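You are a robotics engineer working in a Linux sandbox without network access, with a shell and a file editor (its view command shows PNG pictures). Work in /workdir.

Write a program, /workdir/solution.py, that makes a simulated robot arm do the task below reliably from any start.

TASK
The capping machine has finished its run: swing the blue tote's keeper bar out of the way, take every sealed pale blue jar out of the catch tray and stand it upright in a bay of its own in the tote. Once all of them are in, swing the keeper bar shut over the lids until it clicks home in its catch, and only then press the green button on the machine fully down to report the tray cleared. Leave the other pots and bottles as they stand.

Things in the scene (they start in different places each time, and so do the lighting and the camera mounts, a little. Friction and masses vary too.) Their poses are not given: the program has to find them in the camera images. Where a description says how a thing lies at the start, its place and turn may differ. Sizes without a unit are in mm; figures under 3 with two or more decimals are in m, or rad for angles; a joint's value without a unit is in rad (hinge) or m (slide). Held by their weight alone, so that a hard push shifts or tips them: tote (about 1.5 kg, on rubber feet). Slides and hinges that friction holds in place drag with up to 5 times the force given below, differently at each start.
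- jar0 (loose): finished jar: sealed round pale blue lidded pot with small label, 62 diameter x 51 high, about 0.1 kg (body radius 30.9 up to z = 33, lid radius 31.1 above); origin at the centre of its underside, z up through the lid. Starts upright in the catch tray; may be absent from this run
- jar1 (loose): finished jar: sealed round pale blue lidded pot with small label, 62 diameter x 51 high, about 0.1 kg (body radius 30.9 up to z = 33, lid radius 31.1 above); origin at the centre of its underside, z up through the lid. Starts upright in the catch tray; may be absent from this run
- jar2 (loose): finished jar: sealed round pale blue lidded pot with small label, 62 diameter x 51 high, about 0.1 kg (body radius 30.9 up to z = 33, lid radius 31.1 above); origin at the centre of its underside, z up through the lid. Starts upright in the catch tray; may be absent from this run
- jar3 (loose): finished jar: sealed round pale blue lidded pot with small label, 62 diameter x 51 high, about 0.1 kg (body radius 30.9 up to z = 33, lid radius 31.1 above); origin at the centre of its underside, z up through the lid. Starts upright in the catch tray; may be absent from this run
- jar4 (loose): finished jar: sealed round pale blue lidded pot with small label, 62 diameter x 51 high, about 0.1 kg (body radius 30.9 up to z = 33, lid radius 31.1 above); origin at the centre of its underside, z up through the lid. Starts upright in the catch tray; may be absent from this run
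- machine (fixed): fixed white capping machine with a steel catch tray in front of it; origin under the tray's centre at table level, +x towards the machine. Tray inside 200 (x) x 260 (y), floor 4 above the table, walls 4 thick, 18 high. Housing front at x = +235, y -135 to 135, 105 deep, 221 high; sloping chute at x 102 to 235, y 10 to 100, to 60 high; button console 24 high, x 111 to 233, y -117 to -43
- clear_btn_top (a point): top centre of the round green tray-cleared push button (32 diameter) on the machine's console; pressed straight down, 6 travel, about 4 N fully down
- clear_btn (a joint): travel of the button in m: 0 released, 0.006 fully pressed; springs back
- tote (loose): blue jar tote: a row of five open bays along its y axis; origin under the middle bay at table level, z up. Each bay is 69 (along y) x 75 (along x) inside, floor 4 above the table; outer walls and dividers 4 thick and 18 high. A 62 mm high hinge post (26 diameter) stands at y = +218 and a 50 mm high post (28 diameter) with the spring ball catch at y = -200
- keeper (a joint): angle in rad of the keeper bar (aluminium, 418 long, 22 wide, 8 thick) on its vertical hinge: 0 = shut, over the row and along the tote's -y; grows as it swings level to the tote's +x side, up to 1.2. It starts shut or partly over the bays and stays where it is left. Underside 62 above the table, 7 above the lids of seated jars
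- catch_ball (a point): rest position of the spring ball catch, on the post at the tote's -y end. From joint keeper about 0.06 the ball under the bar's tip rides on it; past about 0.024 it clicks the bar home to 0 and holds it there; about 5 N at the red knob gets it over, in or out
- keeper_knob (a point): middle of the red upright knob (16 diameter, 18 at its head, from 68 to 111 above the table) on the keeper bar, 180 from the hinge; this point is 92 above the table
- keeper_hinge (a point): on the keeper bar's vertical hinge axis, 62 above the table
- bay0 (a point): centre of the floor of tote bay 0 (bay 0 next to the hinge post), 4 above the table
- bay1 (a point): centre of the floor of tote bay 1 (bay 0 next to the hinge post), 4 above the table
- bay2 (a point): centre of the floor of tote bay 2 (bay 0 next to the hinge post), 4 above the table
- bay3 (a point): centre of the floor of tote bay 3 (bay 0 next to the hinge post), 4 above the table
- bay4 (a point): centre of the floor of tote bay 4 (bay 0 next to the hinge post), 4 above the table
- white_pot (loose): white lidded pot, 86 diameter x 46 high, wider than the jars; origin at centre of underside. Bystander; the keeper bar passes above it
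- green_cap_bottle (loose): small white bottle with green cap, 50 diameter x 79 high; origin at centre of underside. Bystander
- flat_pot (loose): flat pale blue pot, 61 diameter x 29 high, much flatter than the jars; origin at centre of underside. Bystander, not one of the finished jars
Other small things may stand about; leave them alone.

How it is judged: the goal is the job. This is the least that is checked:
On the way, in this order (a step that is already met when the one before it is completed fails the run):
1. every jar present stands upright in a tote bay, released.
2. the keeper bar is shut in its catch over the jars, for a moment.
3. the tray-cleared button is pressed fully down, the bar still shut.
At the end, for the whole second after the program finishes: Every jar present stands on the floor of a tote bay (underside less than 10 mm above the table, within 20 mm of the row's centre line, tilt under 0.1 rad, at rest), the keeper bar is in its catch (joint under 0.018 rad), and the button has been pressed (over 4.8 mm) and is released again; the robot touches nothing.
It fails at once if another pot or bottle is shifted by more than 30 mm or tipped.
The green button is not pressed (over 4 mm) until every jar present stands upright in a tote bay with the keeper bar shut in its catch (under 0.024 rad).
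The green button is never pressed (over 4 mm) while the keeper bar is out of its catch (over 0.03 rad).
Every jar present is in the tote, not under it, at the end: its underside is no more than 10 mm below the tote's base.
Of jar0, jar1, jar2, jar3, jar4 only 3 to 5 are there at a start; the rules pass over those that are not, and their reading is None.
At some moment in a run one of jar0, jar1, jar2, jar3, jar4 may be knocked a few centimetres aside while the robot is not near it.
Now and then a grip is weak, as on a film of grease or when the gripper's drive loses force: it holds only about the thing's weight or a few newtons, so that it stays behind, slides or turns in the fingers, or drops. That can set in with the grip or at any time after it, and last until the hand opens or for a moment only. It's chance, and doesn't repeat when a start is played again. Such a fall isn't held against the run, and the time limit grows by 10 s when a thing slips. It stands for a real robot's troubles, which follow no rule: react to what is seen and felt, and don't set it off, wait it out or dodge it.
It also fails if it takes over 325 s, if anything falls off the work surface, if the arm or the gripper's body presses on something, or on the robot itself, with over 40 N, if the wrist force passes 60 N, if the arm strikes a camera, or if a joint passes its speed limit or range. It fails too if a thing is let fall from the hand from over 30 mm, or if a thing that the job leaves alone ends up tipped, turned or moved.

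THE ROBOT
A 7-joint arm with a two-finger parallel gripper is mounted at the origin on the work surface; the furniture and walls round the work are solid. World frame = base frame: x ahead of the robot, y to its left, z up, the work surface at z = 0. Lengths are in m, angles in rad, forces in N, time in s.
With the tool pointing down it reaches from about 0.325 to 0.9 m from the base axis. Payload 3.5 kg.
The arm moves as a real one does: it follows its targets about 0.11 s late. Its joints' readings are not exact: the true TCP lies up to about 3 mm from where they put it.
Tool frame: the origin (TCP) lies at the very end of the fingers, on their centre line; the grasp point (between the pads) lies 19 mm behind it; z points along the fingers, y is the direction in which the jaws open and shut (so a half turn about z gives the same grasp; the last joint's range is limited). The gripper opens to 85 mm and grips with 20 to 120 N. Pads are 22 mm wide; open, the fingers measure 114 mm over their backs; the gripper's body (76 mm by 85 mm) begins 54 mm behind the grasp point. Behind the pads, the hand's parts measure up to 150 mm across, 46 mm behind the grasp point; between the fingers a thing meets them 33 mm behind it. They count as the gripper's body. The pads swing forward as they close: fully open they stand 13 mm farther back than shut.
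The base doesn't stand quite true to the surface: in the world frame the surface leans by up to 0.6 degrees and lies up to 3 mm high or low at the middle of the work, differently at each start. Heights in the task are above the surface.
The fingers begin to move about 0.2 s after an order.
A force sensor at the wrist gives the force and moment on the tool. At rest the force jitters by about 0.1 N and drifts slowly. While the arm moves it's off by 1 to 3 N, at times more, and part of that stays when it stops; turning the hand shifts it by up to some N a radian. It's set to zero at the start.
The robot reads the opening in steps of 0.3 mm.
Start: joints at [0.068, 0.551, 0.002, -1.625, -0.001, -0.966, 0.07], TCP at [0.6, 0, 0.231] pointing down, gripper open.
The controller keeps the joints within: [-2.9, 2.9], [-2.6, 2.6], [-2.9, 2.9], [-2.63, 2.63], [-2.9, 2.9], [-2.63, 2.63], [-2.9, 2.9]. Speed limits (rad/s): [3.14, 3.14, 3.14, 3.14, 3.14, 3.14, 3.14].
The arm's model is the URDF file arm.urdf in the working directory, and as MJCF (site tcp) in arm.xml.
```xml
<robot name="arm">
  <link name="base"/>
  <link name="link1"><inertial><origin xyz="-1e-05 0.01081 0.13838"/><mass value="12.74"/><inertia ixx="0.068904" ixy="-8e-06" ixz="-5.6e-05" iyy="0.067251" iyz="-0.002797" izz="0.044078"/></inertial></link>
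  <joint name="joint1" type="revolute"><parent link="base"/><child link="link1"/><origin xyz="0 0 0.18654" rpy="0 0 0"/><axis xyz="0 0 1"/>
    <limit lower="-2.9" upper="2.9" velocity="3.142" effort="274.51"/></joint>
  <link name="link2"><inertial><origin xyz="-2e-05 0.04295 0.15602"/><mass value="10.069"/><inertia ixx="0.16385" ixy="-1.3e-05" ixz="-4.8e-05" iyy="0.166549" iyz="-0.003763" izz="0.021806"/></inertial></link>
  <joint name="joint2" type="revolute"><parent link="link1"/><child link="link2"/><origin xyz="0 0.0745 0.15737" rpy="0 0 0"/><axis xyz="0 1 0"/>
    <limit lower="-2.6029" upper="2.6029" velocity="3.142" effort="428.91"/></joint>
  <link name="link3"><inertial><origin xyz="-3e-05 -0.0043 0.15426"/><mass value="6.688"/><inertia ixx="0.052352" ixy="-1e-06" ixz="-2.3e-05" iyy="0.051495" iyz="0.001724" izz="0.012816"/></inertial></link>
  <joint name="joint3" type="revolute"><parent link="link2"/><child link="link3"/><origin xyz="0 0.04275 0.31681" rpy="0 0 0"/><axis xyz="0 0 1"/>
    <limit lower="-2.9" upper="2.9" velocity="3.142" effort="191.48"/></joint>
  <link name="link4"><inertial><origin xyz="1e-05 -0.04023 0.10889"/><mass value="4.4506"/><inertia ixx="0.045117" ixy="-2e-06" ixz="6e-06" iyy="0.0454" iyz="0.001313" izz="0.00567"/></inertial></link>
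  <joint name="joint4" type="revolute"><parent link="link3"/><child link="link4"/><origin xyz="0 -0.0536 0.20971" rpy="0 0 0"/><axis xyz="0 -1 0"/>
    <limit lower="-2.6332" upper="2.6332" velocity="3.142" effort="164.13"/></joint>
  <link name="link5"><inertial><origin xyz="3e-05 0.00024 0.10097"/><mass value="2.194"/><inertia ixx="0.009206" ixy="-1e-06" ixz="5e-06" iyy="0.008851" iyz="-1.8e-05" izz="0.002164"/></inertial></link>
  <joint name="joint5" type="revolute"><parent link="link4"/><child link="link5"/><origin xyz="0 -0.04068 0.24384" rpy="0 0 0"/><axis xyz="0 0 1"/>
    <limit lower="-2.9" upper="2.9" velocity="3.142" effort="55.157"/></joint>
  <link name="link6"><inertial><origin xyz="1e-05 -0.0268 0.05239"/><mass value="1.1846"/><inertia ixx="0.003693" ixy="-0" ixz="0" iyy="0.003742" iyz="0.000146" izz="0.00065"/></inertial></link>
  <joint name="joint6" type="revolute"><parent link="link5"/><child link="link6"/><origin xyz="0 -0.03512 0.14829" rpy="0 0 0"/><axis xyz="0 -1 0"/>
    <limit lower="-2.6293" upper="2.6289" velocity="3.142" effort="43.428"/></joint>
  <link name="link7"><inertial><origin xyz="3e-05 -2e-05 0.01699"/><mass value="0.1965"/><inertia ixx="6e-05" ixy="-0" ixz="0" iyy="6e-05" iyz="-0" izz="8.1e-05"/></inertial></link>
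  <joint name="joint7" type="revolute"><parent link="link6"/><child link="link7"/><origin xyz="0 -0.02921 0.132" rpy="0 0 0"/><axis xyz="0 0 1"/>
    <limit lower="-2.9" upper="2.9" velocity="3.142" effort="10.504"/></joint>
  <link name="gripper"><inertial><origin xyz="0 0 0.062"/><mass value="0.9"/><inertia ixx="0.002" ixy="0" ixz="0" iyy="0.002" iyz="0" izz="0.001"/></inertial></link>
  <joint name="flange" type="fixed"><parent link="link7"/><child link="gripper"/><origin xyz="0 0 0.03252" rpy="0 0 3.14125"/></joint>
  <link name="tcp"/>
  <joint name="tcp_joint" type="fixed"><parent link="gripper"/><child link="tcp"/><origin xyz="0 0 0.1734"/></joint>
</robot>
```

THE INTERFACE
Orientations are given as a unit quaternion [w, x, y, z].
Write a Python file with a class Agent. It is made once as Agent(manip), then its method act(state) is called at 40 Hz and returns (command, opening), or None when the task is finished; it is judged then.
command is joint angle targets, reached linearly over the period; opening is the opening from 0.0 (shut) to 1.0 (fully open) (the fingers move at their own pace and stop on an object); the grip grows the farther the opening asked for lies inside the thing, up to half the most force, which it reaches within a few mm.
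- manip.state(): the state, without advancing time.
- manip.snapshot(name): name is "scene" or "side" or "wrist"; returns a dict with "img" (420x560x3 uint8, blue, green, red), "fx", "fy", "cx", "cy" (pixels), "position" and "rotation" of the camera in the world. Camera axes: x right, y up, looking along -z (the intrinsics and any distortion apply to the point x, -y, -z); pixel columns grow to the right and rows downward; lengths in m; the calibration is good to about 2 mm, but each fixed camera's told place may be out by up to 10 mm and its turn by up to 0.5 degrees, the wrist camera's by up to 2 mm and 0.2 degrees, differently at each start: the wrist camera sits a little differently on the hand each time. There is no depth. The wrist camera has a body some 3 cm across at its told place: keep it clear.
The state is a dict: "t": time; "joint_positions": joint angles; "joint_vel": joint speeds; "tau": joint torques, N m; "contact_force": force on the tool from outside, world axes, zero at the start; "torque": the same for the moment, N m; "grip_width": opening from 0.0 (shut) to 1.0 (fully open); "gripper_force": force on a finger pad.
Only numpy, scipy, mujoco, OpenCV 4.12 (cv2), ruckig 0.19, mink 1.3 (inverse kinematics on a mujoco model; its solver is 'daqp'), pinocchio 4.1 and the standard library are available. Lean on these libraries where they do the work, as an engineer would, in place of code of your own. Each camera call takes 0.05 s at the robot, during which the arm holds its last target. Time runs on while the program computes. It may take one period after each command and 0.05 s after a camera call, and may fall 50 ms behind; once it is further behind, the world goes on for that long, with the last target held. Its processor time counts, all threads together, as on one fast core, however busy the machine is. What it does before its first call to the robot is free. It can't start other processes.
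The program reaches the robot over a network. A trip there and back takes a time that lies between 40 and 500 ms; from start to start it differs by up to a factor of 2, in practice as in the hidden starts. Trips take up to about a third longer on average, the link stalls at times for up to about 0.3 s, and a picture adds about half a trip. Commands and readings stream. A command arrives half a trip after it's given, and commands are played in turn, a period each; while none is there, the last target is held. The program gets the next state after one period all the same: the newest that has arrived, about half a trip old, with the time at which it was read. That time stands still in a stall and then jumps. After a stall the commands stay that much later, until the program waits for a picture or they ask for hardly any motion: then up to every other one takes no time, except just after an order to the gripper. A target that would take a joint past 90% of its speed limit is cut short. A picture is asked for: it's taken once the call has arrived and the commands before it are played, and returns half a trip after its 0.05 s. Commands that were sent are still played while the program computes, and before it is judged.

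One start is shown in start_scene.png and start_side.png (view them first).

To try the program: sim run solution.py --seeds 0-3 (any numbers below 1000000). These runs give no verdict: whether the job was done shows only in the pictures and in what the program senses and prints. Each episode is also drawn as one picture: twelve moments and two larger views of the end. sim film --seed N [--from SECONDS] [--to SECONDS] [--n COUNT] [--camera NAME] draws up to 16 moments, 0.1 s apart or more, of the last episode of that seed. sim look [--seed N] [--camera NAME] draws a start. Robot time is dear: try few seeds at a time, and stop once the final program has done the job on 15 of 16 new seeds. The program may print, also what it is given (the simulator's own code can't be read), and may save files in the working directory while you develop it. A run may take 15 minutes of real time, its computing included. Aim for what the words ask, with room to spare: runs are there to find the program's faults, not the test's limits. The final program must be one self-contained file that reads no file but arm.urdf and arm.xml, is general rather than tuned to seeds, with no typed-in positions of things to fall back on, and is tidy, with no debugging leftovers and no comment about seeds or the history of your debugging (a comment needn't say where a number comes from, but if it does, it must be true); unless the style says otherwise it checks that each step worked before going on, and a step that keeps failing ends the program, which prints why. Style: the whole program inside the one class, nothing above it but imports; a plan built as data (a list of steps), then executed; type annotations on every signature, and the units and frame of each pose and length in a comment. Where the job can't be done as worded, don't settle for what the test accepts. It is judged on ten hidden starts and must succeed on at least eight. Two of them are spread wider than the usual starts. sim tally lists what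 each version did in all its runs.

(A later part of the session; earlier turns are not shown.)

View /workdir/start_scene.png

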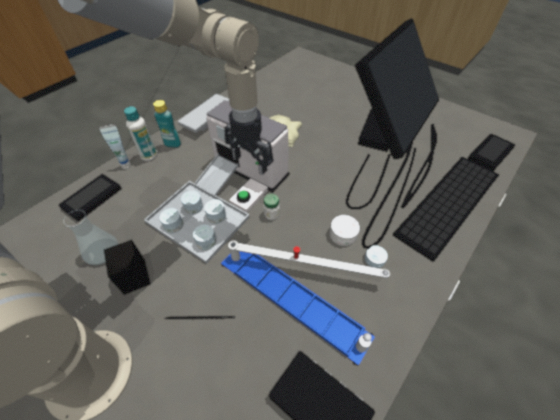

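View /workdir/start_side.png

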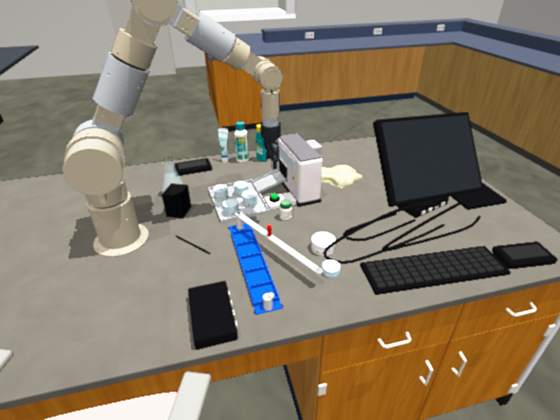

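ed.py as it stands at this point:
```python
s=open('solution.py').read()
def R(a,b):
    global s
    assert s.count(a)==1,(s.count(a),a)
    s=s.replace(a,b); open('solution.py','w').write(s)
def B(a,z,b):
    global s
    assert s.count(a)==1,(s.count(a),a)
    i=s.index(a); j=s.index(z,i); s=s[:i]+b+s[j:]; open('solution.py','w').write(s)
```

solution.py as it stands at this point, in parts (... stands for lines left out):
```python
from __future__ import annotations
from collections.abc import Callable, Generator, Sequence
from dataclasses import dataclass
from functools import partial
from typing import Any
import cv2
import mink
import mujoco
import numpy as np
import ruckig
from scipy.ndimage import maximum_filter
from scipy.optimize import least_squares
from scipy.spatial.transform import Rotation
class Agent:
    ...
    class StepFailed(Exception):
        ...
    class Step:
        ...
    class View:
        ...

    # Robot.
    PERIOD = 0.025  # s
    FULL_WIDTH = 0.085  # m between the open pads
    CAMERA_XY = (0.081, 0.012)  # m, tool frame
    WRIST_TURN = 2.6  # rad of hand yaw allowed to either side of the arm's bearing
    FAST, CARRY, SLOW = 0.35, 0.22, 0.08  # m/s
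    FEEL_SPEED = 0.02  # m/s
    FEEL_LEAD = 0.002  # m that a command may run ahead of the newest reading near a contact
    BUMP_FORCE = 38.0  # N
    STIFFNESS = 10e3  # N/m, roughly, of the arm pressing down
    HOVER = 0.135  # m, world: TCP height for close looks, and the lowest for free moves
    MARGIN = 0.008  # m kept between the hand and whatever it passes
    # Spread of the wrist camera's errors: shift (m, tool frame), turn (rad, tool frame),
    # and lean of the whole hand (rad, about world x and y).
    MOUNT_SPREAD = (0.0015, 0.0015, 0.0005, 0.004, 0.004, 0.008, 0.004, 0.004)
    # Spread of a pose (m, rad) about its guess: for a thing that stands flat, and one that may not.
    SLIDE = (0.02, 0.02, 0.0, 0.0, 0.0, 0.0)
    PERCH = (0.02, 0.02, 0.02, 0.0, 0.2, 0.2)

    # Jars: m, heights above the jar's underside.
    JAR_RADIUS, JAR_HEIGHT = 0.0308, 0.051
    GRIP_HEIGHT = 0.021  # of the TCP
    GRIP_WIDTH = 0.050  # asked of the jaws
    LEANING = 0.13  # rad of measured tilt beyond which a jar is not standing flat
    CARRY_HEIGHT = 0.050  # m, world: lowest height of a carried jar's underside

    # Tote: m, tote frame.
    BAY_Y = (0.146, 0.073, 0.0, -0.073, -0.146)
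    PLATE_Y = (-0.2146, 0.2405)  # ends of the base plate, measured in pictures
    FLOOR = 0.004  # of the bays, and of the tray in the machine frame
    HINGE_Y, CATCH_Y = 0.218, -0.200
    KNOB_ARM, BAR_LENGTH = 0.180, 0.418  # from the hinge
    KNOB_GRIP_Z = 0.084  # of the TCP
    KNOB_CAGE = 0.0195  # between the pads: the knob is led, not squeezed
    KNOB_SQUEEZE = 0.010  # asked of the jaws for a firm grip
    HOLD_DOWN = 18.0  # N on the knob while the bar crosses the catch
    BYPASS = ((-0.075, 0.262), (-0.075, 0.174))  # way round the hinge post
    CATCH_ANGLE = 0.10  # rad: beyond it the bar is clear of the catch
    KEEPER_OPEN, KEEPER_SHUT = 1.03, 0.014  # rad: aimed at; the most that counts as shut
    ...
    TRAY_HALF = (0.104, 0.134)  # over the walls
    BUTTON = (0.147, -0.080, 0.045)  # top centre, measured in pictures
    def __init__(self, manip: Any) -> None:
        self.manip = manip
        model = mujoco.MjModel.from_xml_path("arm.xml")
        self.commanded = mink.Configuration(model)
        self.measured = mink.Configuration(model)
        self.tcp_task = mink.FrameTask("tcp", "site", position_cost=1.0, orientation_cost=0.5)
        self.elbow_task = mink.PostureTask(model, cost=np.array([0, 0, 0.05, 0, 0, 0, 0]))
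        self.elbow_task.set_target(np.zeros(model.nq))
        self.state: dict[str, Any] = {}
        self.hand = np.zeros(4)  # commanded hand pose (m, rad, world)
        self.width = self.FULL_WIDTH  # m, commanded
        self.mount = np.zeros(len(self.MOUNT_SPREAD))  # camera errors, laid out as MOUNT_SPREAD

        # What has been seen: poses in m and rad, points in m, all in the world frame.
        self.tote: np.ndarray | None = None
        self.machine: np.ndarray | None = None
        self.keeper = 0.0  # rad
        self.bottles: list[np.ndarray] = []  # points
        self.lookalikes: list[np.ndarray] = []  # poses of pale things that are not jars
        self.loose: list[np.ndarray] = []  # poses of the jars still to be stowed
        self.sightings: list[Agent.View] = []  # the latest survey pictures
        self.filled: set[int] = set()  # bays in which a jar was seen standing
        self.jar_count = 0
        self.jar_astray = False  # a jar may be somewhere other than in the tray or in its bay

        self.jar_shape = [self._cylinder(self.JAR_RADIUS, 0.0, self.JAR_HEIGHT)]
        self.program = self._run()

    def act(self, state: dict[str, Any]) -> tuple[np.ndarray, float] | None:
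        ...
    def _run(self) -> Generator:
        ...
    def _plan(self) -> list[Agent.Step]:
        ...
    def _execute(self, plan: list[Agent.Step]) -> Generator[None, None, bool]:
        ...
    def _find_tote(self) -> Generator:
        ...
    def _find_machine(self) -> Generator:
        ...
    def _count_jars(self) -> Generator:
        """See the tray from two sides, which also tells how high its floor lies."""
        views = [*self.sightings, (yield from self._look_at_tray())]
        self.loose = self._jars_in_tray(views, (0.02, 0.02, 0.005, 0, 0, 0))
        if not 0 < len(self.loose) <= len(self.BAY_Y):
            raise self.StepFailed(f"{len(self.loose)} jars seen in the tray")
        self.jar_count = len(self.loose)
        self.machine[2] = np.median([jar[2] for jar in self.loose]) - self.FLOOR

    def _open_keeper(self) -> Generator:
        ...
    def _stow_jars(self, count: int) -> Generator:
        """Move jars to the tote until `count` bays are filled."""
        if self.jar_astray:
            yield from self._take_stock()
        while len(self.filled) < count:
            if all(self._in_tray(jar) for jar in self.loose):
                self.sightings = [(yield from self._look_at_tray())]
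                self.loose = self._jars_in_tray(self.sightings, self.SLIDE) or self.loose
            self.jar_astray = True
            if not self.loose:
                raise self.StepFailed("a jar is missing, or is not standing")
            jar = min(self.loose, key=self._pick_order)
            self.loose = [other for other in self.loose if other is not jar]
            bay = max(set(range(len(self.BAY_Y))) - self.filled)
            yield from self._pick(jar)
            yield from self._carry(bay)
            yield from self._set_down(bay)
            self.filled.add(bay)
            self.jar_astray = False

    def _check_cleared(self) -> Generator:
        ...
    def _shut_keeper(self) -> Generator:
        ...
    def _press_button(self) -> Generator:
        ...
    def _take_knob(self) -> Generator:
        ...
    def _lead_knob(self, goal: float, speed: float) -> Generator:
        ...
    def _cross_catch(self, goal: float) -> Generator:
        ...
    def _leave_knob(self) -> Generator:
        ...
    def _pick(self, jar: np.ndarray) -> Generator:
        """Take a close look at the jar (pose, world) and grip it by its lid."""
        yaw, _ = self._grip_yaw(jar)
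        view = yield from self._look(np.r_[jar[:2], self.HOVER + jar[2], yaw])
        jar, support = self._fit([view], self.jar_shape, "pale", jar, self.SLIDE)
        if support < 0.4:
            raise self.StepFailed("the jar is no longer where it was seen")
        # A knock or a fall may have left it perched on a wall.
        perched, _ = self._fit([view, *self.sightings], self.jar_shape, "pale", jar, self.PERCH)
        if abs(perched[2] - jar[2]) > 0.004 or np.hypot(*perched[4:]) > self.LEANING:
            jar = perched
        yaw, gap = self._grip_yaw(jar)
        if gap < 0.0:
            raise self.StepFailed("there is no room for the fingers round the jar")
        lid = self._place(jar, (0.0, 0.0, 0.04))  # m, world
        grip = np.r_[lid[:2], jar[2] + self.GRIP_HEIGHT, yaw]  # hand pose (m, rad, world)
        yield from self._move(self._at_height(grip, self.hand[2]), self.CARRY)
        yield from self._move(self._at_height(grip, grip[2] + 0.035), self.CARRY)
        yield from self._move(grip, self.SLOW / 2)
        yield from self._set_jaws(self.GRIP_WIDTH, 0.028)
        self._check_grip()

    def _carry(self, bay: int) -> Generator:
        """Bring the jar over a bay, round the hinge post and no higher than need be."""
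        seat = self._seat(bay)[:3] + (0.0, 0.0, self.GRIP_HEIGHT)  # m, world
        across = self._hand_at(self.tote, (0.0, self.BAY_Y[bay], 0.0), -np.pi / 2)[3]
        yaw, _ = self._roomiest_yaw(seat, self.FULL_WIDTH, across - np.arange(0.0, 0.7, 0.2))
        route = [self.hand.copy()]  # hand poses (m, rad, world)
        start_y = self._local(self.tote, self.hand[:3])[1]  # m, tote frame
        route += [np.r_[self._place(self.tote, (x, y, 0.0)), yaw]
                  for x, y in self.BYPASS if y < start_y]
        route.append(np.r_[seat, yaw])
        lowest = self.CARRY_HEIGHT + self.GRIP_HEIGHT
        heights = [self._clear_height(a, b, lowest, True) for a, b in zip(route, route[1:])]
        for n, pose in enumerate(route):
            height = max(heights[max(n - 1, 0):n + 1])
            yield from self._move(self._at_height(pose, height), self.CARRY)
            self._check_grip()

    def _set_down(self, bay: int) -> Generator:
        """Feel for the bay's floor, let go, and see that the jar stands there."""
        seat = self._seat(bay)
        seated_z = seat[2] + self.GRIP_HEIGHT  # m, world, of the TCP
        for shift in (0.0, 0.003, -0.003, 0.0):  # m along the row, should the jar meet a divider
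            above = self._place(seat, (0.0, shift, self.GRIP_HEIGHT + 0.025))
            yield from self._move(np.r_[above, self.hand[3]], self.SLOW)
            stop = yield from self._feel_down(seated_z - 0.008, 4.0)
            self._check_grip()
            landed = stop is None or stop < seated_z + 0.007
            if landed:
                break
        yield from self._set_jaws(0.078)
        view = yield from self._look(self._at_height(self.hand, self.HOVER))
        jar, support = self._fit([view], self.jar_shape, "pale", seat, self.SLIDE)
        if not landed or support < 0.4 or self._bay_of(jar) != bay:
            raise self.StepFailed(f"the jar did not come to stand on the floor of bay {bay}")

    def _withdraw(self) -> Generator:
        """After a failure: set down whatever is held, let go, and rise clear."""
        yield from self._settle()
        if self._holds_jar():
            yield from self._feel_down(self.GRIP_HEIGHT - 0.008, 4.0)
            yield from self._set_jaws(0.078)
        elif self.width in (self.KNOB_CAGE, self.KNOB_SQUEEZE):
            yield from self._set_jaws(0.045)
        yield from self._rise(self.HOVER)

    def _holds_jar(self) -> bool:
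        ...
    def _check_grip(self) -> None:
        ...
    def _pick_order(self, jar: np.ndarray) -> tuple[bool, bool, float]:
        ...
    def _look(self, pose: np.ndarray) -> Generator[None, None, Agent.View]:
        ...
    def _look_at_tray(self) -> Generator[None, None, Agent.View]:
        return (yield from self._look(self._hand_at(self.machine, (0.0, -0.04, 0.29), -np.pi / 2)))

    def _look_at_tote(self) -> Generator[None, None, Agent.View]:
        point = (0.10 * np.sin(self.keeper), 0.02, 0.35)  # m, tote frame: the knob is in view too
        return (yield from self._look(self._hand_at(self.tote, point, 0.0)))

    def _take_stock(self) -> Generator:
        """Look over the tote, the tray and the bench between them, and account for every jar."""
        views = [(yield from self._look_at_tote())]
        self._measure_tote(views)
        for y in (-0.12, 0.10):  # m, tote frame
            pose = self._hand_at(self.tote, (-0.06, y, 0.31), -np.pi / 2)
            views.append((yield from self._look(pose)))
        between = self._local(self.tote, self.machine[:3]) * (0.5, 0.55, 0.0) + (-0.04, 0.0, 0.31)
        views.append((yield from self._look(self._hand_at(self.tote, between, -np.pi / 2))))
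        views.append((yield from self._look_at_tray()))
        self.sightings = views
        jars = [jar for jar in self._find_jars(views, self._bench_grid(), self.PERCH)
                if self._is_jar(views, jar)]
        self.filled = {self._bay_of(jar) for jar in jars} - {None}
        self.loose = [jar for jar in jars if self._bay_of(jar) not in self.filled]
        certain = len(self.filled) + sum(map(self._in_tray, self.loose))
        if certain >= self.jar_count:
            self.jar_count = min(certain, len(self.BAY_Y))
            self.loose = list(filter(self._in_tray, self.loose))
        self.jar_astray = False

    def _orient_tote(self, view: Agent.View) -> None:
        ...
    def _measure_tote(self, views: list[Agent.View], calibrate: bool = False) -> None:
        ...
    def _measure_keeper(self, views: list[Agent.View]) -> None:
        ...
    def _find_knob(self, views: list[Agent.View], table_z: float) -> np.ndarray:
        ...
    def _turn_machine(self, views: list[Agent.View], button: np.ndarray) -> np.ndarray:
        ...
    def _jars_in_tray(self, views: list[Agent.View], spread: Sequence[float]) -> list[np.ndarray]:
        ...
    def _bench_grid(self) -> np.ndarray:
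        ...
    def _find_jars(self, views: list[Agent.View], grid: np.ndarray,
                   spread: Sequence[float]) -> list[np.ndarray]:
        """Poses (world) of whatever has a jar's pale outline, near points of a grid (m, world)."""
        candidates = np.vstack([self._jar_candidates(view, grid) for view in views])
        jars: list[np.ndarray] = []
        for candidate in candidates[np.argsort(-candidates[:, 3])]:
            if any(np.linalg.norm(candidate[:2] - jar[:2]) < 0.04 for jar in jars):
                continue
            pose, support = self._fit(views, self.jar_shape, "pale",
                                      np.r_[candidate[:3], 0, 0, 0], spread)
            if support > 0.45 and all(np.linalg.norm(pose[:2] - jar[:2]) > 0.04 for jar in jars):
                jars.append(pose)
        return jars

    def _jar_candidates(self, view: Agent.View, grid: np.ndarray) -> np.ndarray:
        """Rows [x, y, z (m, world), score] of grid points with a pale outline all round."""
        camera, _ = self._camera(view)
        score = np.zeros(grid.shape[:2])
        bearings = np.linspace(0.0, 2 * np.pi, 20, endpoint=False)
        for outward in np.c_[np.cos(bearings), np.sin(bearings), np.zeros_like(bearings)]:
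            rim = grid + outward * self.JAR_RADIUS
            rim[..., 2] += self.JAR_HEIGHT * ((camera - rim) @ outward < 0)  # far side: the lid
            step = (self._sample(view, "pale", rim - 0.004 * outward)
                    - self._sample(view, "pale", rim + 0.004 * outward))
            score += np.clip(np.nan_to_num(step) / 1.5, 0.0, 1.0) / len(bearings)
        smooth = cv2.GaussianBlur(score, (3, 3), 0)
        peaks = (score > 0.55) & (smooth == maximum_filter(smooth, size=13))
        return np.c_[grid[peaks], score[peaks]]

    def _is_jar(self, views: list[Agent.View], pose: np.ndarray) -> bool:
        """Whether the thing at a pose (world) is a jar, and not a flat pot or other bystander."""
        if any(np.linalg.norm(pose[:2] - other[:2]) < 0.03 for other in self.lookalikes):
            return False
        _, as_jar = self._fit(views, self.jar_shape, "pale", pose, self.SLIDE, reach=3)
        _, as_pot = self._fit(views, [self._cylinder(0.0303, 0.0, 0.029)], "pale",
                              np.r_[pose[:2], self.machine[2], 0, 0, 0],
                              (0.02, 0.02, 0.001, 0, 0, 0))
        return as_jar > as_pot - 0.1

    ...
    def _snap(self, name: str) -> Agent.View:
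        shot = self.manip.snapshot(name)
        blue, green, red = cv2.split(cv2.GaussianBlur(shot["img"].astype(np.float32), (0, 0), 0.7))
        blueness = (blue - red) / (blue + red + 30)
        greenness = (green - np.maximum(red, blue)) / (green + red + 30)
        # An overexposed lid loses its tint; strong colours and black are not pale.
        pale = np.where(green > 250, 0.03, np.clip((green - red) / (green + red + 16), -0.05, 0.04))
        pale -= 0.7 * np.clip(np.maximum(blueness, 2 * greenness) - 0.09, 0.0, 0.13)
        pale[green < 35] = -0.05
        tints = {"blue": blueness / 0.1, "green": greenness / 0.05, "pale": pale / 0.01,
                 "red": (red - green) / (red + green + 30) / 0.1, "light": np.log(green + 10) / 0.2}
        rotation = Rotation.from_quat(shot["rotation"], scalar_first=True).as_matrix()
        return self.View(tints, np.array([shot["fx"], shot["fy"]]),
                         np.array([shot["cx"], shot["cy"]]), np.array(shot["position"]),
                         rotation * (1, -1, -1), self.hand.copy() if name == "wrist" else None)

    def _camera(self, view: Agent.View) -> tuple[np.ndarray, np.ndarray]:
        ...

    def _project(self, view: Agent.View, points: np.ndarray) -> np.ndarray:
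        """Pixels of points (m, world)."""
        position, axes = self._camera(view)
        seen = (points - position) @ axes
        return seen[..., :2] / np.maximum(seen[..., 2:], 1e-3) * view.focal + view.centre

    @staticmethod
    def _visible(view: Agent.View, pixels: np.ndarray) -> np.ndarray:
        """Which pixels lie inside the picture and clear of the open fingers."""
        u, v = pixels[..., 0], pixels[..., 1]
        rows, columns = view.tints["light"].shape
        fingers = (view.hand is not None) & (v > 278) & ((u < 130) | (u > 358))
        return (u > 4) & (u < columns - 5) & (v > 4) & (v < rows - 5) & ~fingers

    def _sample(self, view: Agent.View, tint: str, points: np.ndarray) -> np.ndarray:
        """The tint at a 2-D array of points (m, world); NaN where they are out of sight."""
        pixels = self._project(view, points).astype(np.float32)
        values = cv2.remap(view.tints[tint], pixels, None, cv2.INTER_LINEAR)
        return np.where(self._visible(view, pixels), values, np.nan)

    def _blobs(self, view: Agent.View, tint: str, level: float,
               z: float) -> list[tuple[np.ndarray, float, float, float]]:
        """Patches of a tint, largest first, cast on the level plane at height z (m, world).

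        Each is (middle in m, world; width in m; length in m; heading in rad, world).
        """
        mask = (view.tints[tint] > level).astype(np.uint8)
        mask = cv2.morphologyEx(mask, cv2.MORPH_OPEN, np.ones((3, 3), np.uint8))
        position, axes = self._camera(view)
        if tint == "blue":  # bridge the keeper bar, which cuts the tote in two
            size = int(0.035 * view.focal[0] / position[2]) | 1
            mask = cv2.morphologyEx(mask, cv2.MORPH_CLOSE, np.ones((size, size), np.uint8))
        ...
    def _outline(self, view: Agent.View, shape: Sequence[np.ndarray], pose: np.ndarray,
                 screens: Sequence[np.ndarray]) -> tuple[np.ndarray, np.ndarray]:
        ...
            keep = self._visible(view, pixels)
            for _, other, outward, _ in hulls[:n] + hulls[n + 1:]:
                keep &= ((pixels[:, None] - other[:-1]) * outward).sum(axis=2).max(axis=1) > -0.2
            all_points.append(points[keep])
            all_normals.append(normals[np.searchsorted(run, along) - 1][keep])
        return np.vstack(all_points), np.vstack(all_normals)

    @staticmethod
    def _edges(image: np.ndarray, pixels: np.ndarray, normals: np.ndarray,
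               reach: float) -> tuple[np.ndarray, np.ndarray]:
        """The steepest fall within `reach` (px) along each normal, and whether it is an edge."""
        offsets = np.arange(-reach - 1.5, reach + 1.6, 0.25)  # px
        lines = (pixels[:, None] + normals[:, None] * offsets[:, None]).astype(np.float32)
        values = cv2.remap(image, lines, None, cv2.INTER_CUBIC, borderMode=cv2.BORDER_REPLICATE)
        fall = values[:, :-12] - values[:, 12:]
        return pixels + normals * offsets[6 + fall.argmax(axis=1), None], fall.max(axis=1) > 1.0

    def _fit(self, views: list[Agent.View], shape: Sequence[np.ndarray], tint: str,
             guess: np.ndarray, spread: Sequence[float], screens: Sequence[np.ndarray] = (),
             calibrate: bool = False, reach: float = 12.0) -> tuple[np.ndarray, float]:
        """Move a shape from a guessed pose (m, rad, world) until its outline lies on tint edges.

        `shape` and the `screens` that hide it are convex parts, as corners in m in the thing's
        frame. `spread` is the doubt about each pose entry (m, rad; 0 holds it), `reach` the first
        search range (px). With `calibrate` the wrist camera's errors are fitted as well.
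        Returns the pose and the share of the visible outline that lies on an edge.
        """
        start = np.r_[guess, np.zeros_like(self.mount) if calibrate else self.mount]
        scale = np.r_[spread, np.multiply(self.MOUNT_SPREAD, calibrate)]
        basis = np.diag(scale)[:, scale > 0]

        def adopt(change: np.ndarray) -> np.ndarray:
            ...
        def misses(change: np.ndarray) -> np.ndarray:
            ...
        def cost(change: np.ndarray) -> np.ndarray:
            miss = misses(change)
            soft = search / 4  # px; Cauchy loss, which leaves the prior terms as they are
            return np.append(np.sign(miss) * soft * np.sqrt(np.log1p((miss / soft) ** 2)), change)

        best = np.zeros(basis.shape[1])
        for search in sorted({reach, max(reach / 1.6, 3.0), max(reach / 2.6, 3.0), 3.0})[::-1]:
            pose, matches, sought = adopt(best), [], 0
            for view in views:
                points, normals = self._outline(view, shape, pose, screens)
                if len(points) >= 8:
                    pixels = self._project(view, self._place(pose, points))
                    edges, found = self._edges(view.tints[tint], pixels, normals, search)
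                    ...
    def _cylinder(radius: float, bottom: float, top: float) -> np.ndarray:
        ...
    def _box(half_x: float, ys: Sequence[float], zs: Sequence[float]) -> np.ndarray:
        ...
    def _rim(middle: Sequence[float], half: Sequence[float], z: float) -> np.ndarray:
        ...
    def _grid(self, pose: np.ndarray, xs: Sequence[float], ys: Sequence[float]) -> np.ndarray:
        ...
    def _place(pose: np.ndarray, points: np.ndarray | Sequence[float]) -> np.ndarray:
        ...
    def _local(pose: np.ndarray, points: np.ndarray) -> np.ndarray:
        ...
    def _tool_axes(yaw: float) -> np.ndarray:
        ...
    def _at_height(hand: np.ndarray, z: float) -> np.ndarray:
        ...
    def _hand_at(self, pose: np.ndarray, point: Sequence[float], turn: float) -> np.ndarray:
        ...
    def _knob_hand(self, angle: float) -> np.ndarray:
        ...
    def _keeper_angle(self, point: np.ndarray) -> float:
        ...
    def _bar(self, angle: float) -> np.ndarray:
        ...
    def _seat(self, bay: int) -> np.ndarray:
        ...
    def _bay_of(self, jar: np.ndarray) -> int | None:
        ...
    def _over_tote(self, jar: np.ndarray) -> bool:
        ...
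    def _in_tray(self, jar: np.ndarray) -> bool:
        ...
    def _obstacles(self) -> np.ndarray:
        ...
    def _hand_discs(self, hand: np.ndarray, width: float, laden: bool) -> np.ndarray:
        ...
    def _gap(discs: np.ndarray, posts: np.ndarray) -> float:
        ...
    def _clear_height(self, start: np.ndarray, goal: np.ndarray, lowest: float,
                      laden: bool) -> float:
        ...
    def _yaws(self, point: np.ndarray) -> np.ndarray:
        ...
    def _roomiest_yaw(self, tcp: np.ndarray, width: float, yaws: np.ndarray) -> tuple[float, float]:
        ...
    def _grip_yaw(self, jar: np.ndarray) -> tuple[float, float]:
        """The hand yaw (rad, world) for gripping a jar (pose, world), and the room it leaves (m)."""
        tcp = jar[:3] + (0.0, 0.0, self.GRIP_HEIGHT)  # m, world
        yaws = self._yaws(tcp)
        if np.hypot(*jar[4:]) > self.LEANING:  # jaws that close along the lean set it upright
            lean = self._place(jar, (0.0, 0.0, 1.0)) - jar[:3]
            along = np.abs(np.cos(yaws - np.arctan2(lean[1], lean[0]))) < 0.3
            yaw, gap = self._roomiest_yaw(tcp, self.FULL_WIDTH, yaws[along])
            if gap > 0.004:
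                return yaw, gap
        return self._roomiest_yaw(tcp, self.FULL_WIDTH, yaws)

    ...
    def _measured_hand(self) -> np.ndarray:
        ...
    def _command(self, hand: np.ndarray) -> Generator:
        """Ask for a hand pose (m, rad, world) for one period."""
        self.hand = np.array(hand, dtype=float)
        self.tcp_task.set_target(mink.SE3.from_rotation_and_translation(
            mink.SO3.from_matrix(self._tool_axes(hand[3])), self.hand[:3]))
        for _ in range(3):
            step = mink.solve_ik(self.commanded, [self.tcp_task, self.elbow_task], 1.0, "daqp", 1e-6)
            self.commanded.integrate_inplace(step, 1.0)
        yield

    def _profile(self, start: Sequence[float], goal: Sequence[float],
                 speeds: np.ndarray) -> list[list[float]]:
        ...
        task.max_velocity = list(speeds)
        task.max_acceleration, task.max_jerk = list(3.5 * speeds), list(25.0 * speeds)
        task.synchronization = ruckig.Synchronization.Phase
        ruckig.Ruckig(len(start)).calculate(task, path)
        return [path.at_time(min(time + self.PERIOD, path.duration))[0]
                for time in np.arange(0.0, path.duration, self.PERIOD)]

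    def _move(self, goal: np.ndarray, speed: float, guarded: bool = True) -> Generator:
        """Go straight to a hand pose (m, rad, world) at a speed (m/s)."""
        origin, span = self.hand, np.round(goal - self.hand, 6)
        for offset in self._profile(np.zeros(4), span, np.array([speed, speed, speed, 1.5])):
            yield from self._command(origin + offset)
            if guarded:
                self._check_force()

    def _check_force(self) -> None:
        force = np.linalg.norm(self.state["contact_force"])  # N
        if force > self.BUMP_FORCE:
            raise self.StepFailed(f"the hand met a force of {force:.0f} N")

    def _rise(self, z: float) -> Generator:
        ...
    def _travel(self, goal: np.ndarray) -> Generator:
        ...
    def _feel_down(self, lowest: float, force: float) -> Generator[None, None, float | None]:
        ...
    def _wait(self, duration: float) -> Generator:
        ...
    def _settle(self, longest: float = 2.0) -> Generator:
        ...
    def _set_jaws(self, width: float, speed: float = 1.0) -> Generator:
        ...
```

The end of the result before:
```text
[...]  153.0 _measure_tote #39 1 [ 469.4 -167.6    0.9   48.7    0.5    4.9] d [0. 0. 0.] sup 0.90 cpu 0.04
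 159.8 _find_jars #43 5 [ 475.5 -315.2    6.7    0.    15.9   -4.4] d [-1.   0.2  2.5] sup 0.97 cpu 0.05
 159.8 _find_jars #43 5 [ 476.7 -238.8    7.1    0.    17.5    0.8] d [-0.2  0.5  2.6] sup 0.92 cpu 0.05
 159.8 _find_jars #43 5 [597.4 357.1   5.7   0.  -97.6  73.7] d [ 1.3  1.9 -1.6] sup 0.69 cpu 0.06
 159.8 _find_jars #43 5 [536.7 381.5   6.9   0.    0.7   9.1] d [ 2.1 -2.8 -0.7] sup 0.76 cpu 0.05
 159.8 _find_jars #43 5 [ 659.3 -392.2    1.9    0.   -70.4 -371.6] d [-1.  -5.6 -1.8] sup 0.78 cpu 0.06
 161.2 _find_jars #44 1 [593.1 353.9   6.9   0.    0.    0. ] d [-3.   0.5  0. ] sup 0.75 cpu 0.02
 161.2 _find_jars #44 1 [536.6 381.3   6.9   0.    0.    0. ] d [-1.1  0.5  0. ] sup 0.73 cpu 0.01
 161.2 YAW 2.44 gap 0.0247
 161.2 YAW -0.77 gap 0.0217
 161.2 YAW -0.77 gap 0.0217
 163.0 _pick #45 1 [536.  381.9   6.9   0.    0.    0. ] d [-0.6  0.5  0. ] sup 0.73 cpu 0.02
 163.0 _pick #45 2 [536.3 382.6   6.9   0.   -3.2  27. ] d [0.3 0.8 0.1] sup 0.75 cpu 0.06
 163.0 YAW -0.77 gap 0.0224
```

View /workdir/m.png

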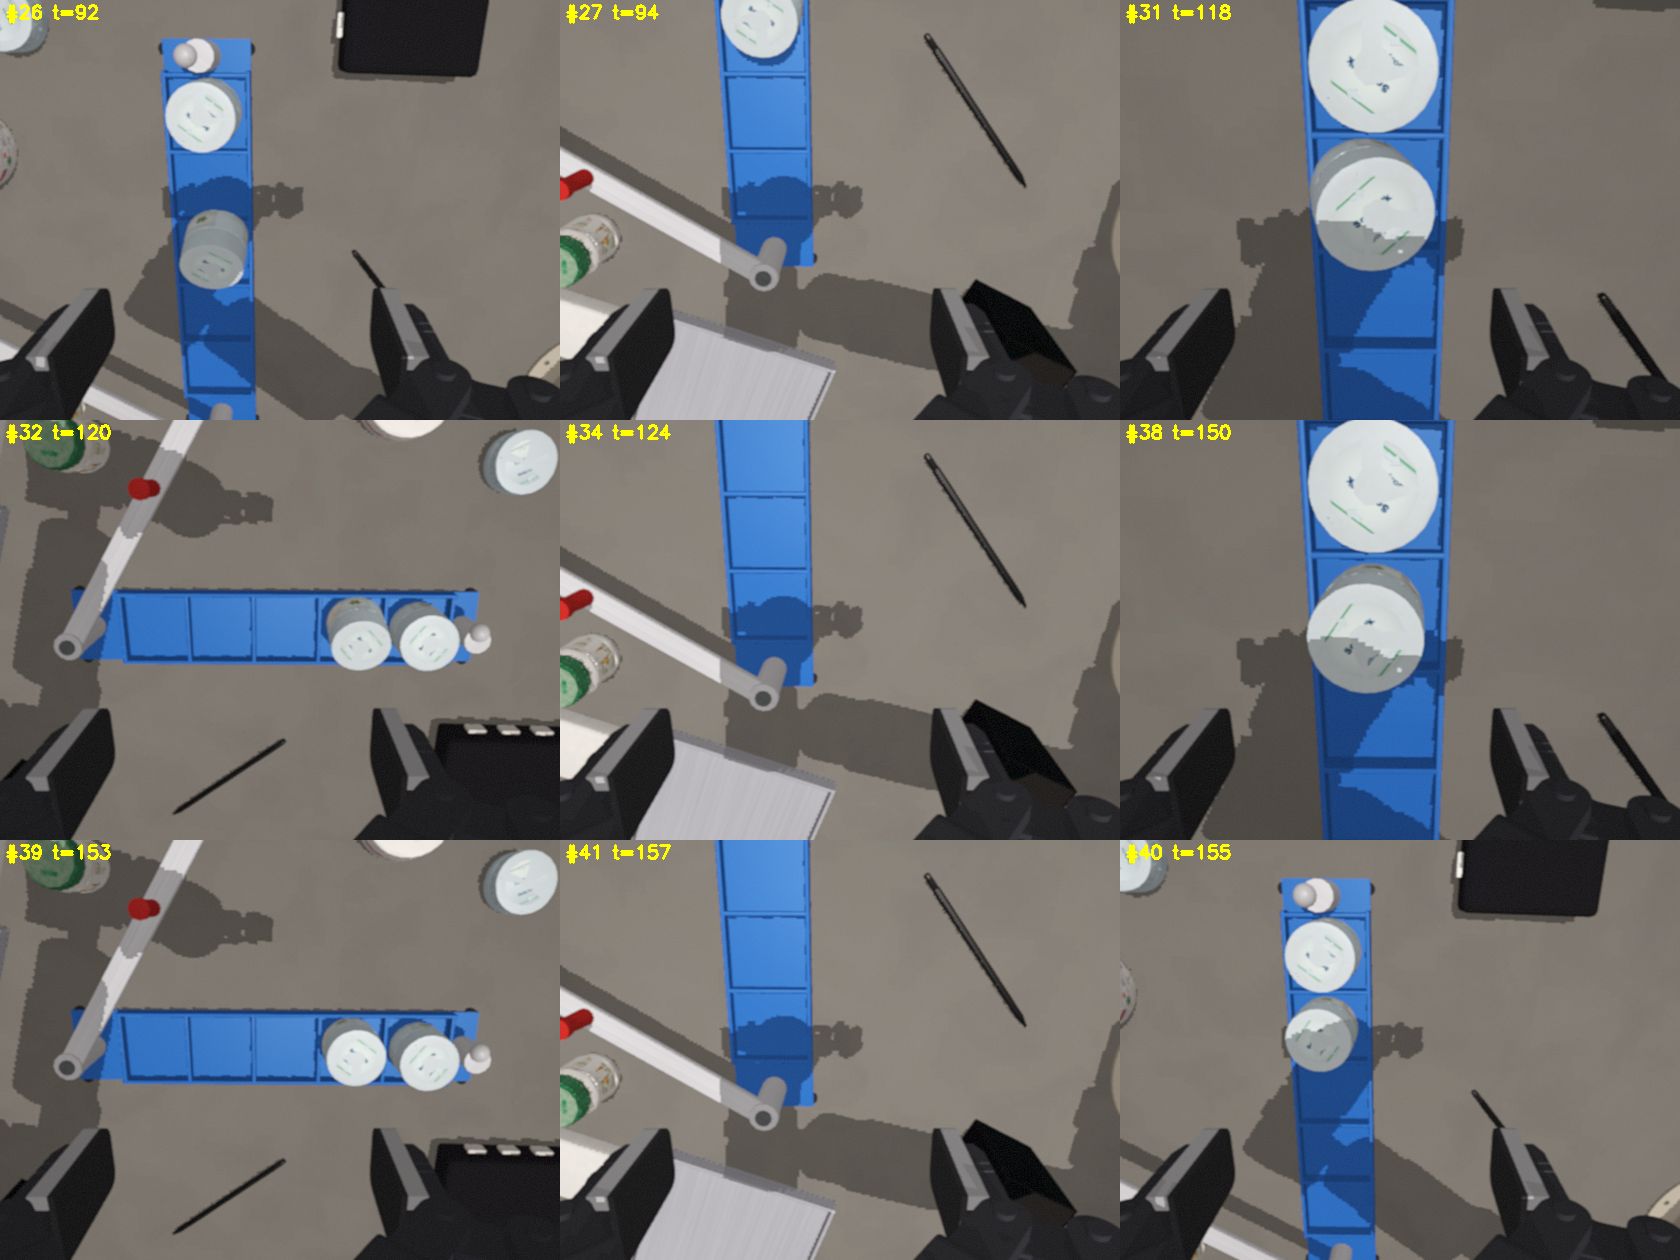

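```bash
cd /workdir; python3 - <<'E'
from ed import *
# leaning hand
B("        lid = self._place(jar","    def _carry(",'''        # The hand comes down along the jar's axis, so that the jar is upright once it is too.
        axis = self._place(jar, (0.0, 0.0, 1.0)) - jar[:3]
        lean = (-axis[1], axis[0])  # rad, about world x and y
        grip = jar[:3] + self.GRIP_HEIGHT * axis  # m, world
        ready = np.r_[grip + 0.035 * axis, yaw]  # hand pose (m, rad, world)
        yield from self._move(self._at_height(ready, self.hand[2]), self.CARRY, lean)
        yield from self._move(ready, self.CARRY, lean)
        yield from self._move(np.r_[grip, yaw], self.SLOW / 2, lean)
        yield from self._set_jaws(self.GRIP_WIDTH, 0.028)
        self._check_grip()
        yield from self._move(self._at_height(self.hand, grip[2] + 0.025), self.CARRY, lean)

''')
R("""        if abs(perched[2] - jar[2]) > 0.004 or np.hypot(*perched[4:]) > self.LEANING:
            jar = perched
""","""        if abs(perched[2] - jar[2]) > 0.005 or np.hypot(*perched[4:]) > self.LEANING:
            jar = perched
        else:
            jar[4:] = 0.0
""")
R("""  # jaws that close along the lean set it upright
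""","""  # jaws across the lean keep both fingers high
""")
R("along = np.abs(np.cos(yaws - np.arctan2(lean[1], lean[0]))) < 0.3","across = np.abs(np.sin(yaws - np.arctan2(lean[1], lean[0]))) < 0.4")
R("yaws[along])\n            if gap > 0.004:","yaws[across])\n            if gap > self.MARGIN:")
B("    def _move(","    def _check_force",'''    def _move(self, goal: np.ndarray, speed: float, lean: Sequence[float] = (0.0, 0.0),
              guarded: bool = True) -> Generator:
        """Go straight to a hand pose (m, rad, world) and lean (rad, world) at a speed (m/s)."""
        origin = np.r_[self.hand, self.lean]
        span = np.round(np.r_[goal, lean] - origin, 6)
        for offset in self._profile(np.zeros(6), span, np.r_[[speed] * 3, self.TURN_SPEEDS]):
            hand, self.lean = np.split(origin + offset, [4])
            yield from self._command(hand)
            if guarded:
                self._check_force()

''')
R("""        self.tcp_task.set_target(mink.SE3.from_rotation_and_translation(
            mink.SO3.from_matrix(self._tool_axes(hand[3])), self.hand[:3]))
""","""        axes = mink.SO3.exp(np.r_[self.lean, 0.0]) @ mink.SO3.from_matrix(self._tool_axes(hand[3]))
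        self.tcp_task.set_target(mink.SE3.from_rotation_and_translation(axes, self.hand[:3]))
""")
R("""    FEEL_SPEED = ""","""    TURN_SPEEDS = (1.5, 0.5, 0.5)  # rad/s of the hand's yaw and lean
    FEEL_SPEED = """)
R("""        self.width = self.FULL_WIDTH  # m, commanded
""","""        self.lean = np.zeros(2)  # rad about world x and y: commanded lean off pointing down
        self.width = self.FULL_WIDTH  # m, commanded
""")
B("        for shift in (0.0, 0.003","        yield from self._set_jaws(0.078)\n        view",'''        yield from self._move(self._at_height(self.hand, seated_z + 0.025), self.SLOW)
        stop = yield from self._feel_down(seated_z - 0.008, 4.0)
        self._check_grip()
        landed = stop is None or stop < seated_z + 0.008
''')
# accounting
B("        if self.jar_astray:\n","            jar = min(",'''        while len(self.filled) < count:
            yield from self._update_jars()
            if len(self.filled) >= count:
                break
            self.jar_astray = True
            if len(self.filled) + len(self.loose) < self.jar_count:
                raise self.StepFailed("a jar is out of sight, or is not standing")
''')
R("""    def _take_stock(self)""",'''    def _update_jars(self) -> Generator:
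        """See where the jars are now: a look at the tray will do if it explains them all."""
        if not self.jar_astray:
            self.sightings = [(yield from self._look_at_tray())]
            self.loose = self._jars_in_tray(self.sightings, self.SLIDE)
        if self.jar_astray or len(self.filled) + len(self.loose) != self.jar_count:
            yield from self._take_stock()

    def _take_stock(self)''')
R("""        return (yield from self._look(self._hand_at(self.machine, (0.0, -0.04, 0.29), -np.pi / 2)))""",
"""        point = (-0.02, -0.095, 0.28)  # m, machine frame: aslant, to see the sides of the jars too
        return (yield from self._look(self._hand_at(self.machine, point, -np.pi / 2)))""")
R("""        if not 0 < len(self.loose) <= len(self.BAY_Y):""","""        if not self.FEWEST_JARS <= len(self.loose) <= len(self.BAY_Y):""")
R("""    JAR_RADIUS, JAR""","""    FEWEST_JARS = 3
    JAR_RADIUS, JAR""")
# burnt cue
B("        # An overexposed lid","        rotation = Rotation.from_quat",'''        pale = np.clip((green - red) / (green + red + 16), -0.05, 0.05)
        pale -= 0.7 * np.clip(np.maximum(blueness, 2 * greenness) - 0.09, 0.0, 0.13)  # too strong
        pale[green < 35] = -0.05  # too dark
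        # An overexposed lid loses its tint, but is then as bright as anything in the picture.
        light = np.log(green + 10)
        glare = np.clip(light - np.percentile(light, 99.8), -0.12, 0.0)
        tints = {"blue": blueness / 0.1, "green": greenness / 0.05, "pale": pale / 0.01,
                 "red": (red - green) / (red + green + 30) / 0.1, "light": light / 0.2,
                 "glare": glare.astype(np.float32) / 0.03}
''')
B("    @staticmethod\n    def _edges(","    def _fit(",'''    @staticmethod
    def _fall(view: Agent.View, tint: str, inner: np.ndarray, outer: np.ndarray) -> np.ndarray:
        """How much a tint falls from inner to outer pixels; glare stands in for a lost "pale"."""
        falls = []
        for name in (tint, "glare") if tint == "pale" else (tint,):
            inside, outside = (cv2.remap(view.tints[name], pixels.astype(np.float32), None,
                                         cv2.INTER_CUBIC, borderMode=cv2.BORDER_REPLICATE)
                               for pixels in (inner, outer))
            falls.append(1.5 * np.tanh(inside - outside) if name == "glare" else inside - outside)
        return np.max(falls, axis=0)

    def _edges(self, view: Agent.View, tint: str, pixels: np.ndarray, normals: np.ndarray,
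               reach: float) -> tuple[np.ndarray, np.ndarray]:
        """The steepest fall within `reach` (px) along each normal, and whether it is an edge."""
        outward = normals[:, None]
        lines = pixels[:, None] + outward * np.arange(-reach, reach + 0.1, 0.25)[:, None]
        fall = self._fall(view, tint, lines - 1.5 * outward, lines + 1.5 * outward)
        return lines[np.arange(len(lines)), fall.argmax(axis=1)], fall.max(axis=1) > 1.0

''')
R("self._edges(view.tints[tint], pixels","self._edges(view, tint, pixels")
B("            step = (self._sample(view","        smooth = ",'''            inner, outer = (self._project(view, rim + step * outward) for step in (-0.004, 0.004))
            fall = self._fall(view, "pale", inner, outer) * self._visible(view, outer)
            score += np.clip(fall / 1.5, 0.0, 1.0) / len(bearings)
''')
R("support > 0.45 and all","support > 0.5 and all")
R("""        if any(np.linalg.norm(pose[:2] - other[:2]) < 0.03 for other in self.lookalikes):
            return False
""","""        others = (*self.lookalikes, *self.bottles, self._bar(0.0)[0])  # m, world
        if any(np.linalg.norm(pose[:2] - other[:2]) < 0.035 for other in others):
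            return False
""")
d=open('devtail.py').read()
E
cat solution.py devtail.py > dev2.py; cat >> dev2.py <<'E'
    def _plan(s): return [s.Step('u',s._update_jars,1)]
E
for s in 9 22 24 51 42 56; do sim run dev2.py --seeds $s | grep -v -e drawn -e '1 run' -e peaks -e printed; done
```

```text
seed 9: ran (19.82 s, 1.38 s of it while the program computed)
    Done: 4 jars stowed, keeper bar shut, button pressed.
    log 411245
seed 22: ran (20.89 s, 1.52 s of it while the program computed)
    Done: 3 jars stowed, keeper bar shut, button pressed.
    log 233146
seed 24: ran (30.14 s, 3.01 s of it while the program computed)
    Done: 5 jars stowed, keeper bar shut, button pressed.
    log 354741
seed 51: ran (25.1 s, 0.17 s of it while the program computed)
    15 s: 'find the machine', try 1: no tray and console round the green button
    19 s: 'find the machine', try 2: no tray and console round the green button
    23 s: 'find the machine', try 3: no tray and console round the green button
    Stopped: 'find the machine' failed 3 times.
    log 341847
seed 42: ran (20.32 s, 1.27 s of it while the program computed)
    Done: 5 jars stowed, keeper bar shut, button pressed.
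    log 522881
seed 56: ran (21.2 s, 1.36 s of it while the program computed)
    Done: 4 jars stowed, keeper bar shut, button pressed.
    log 361379
```

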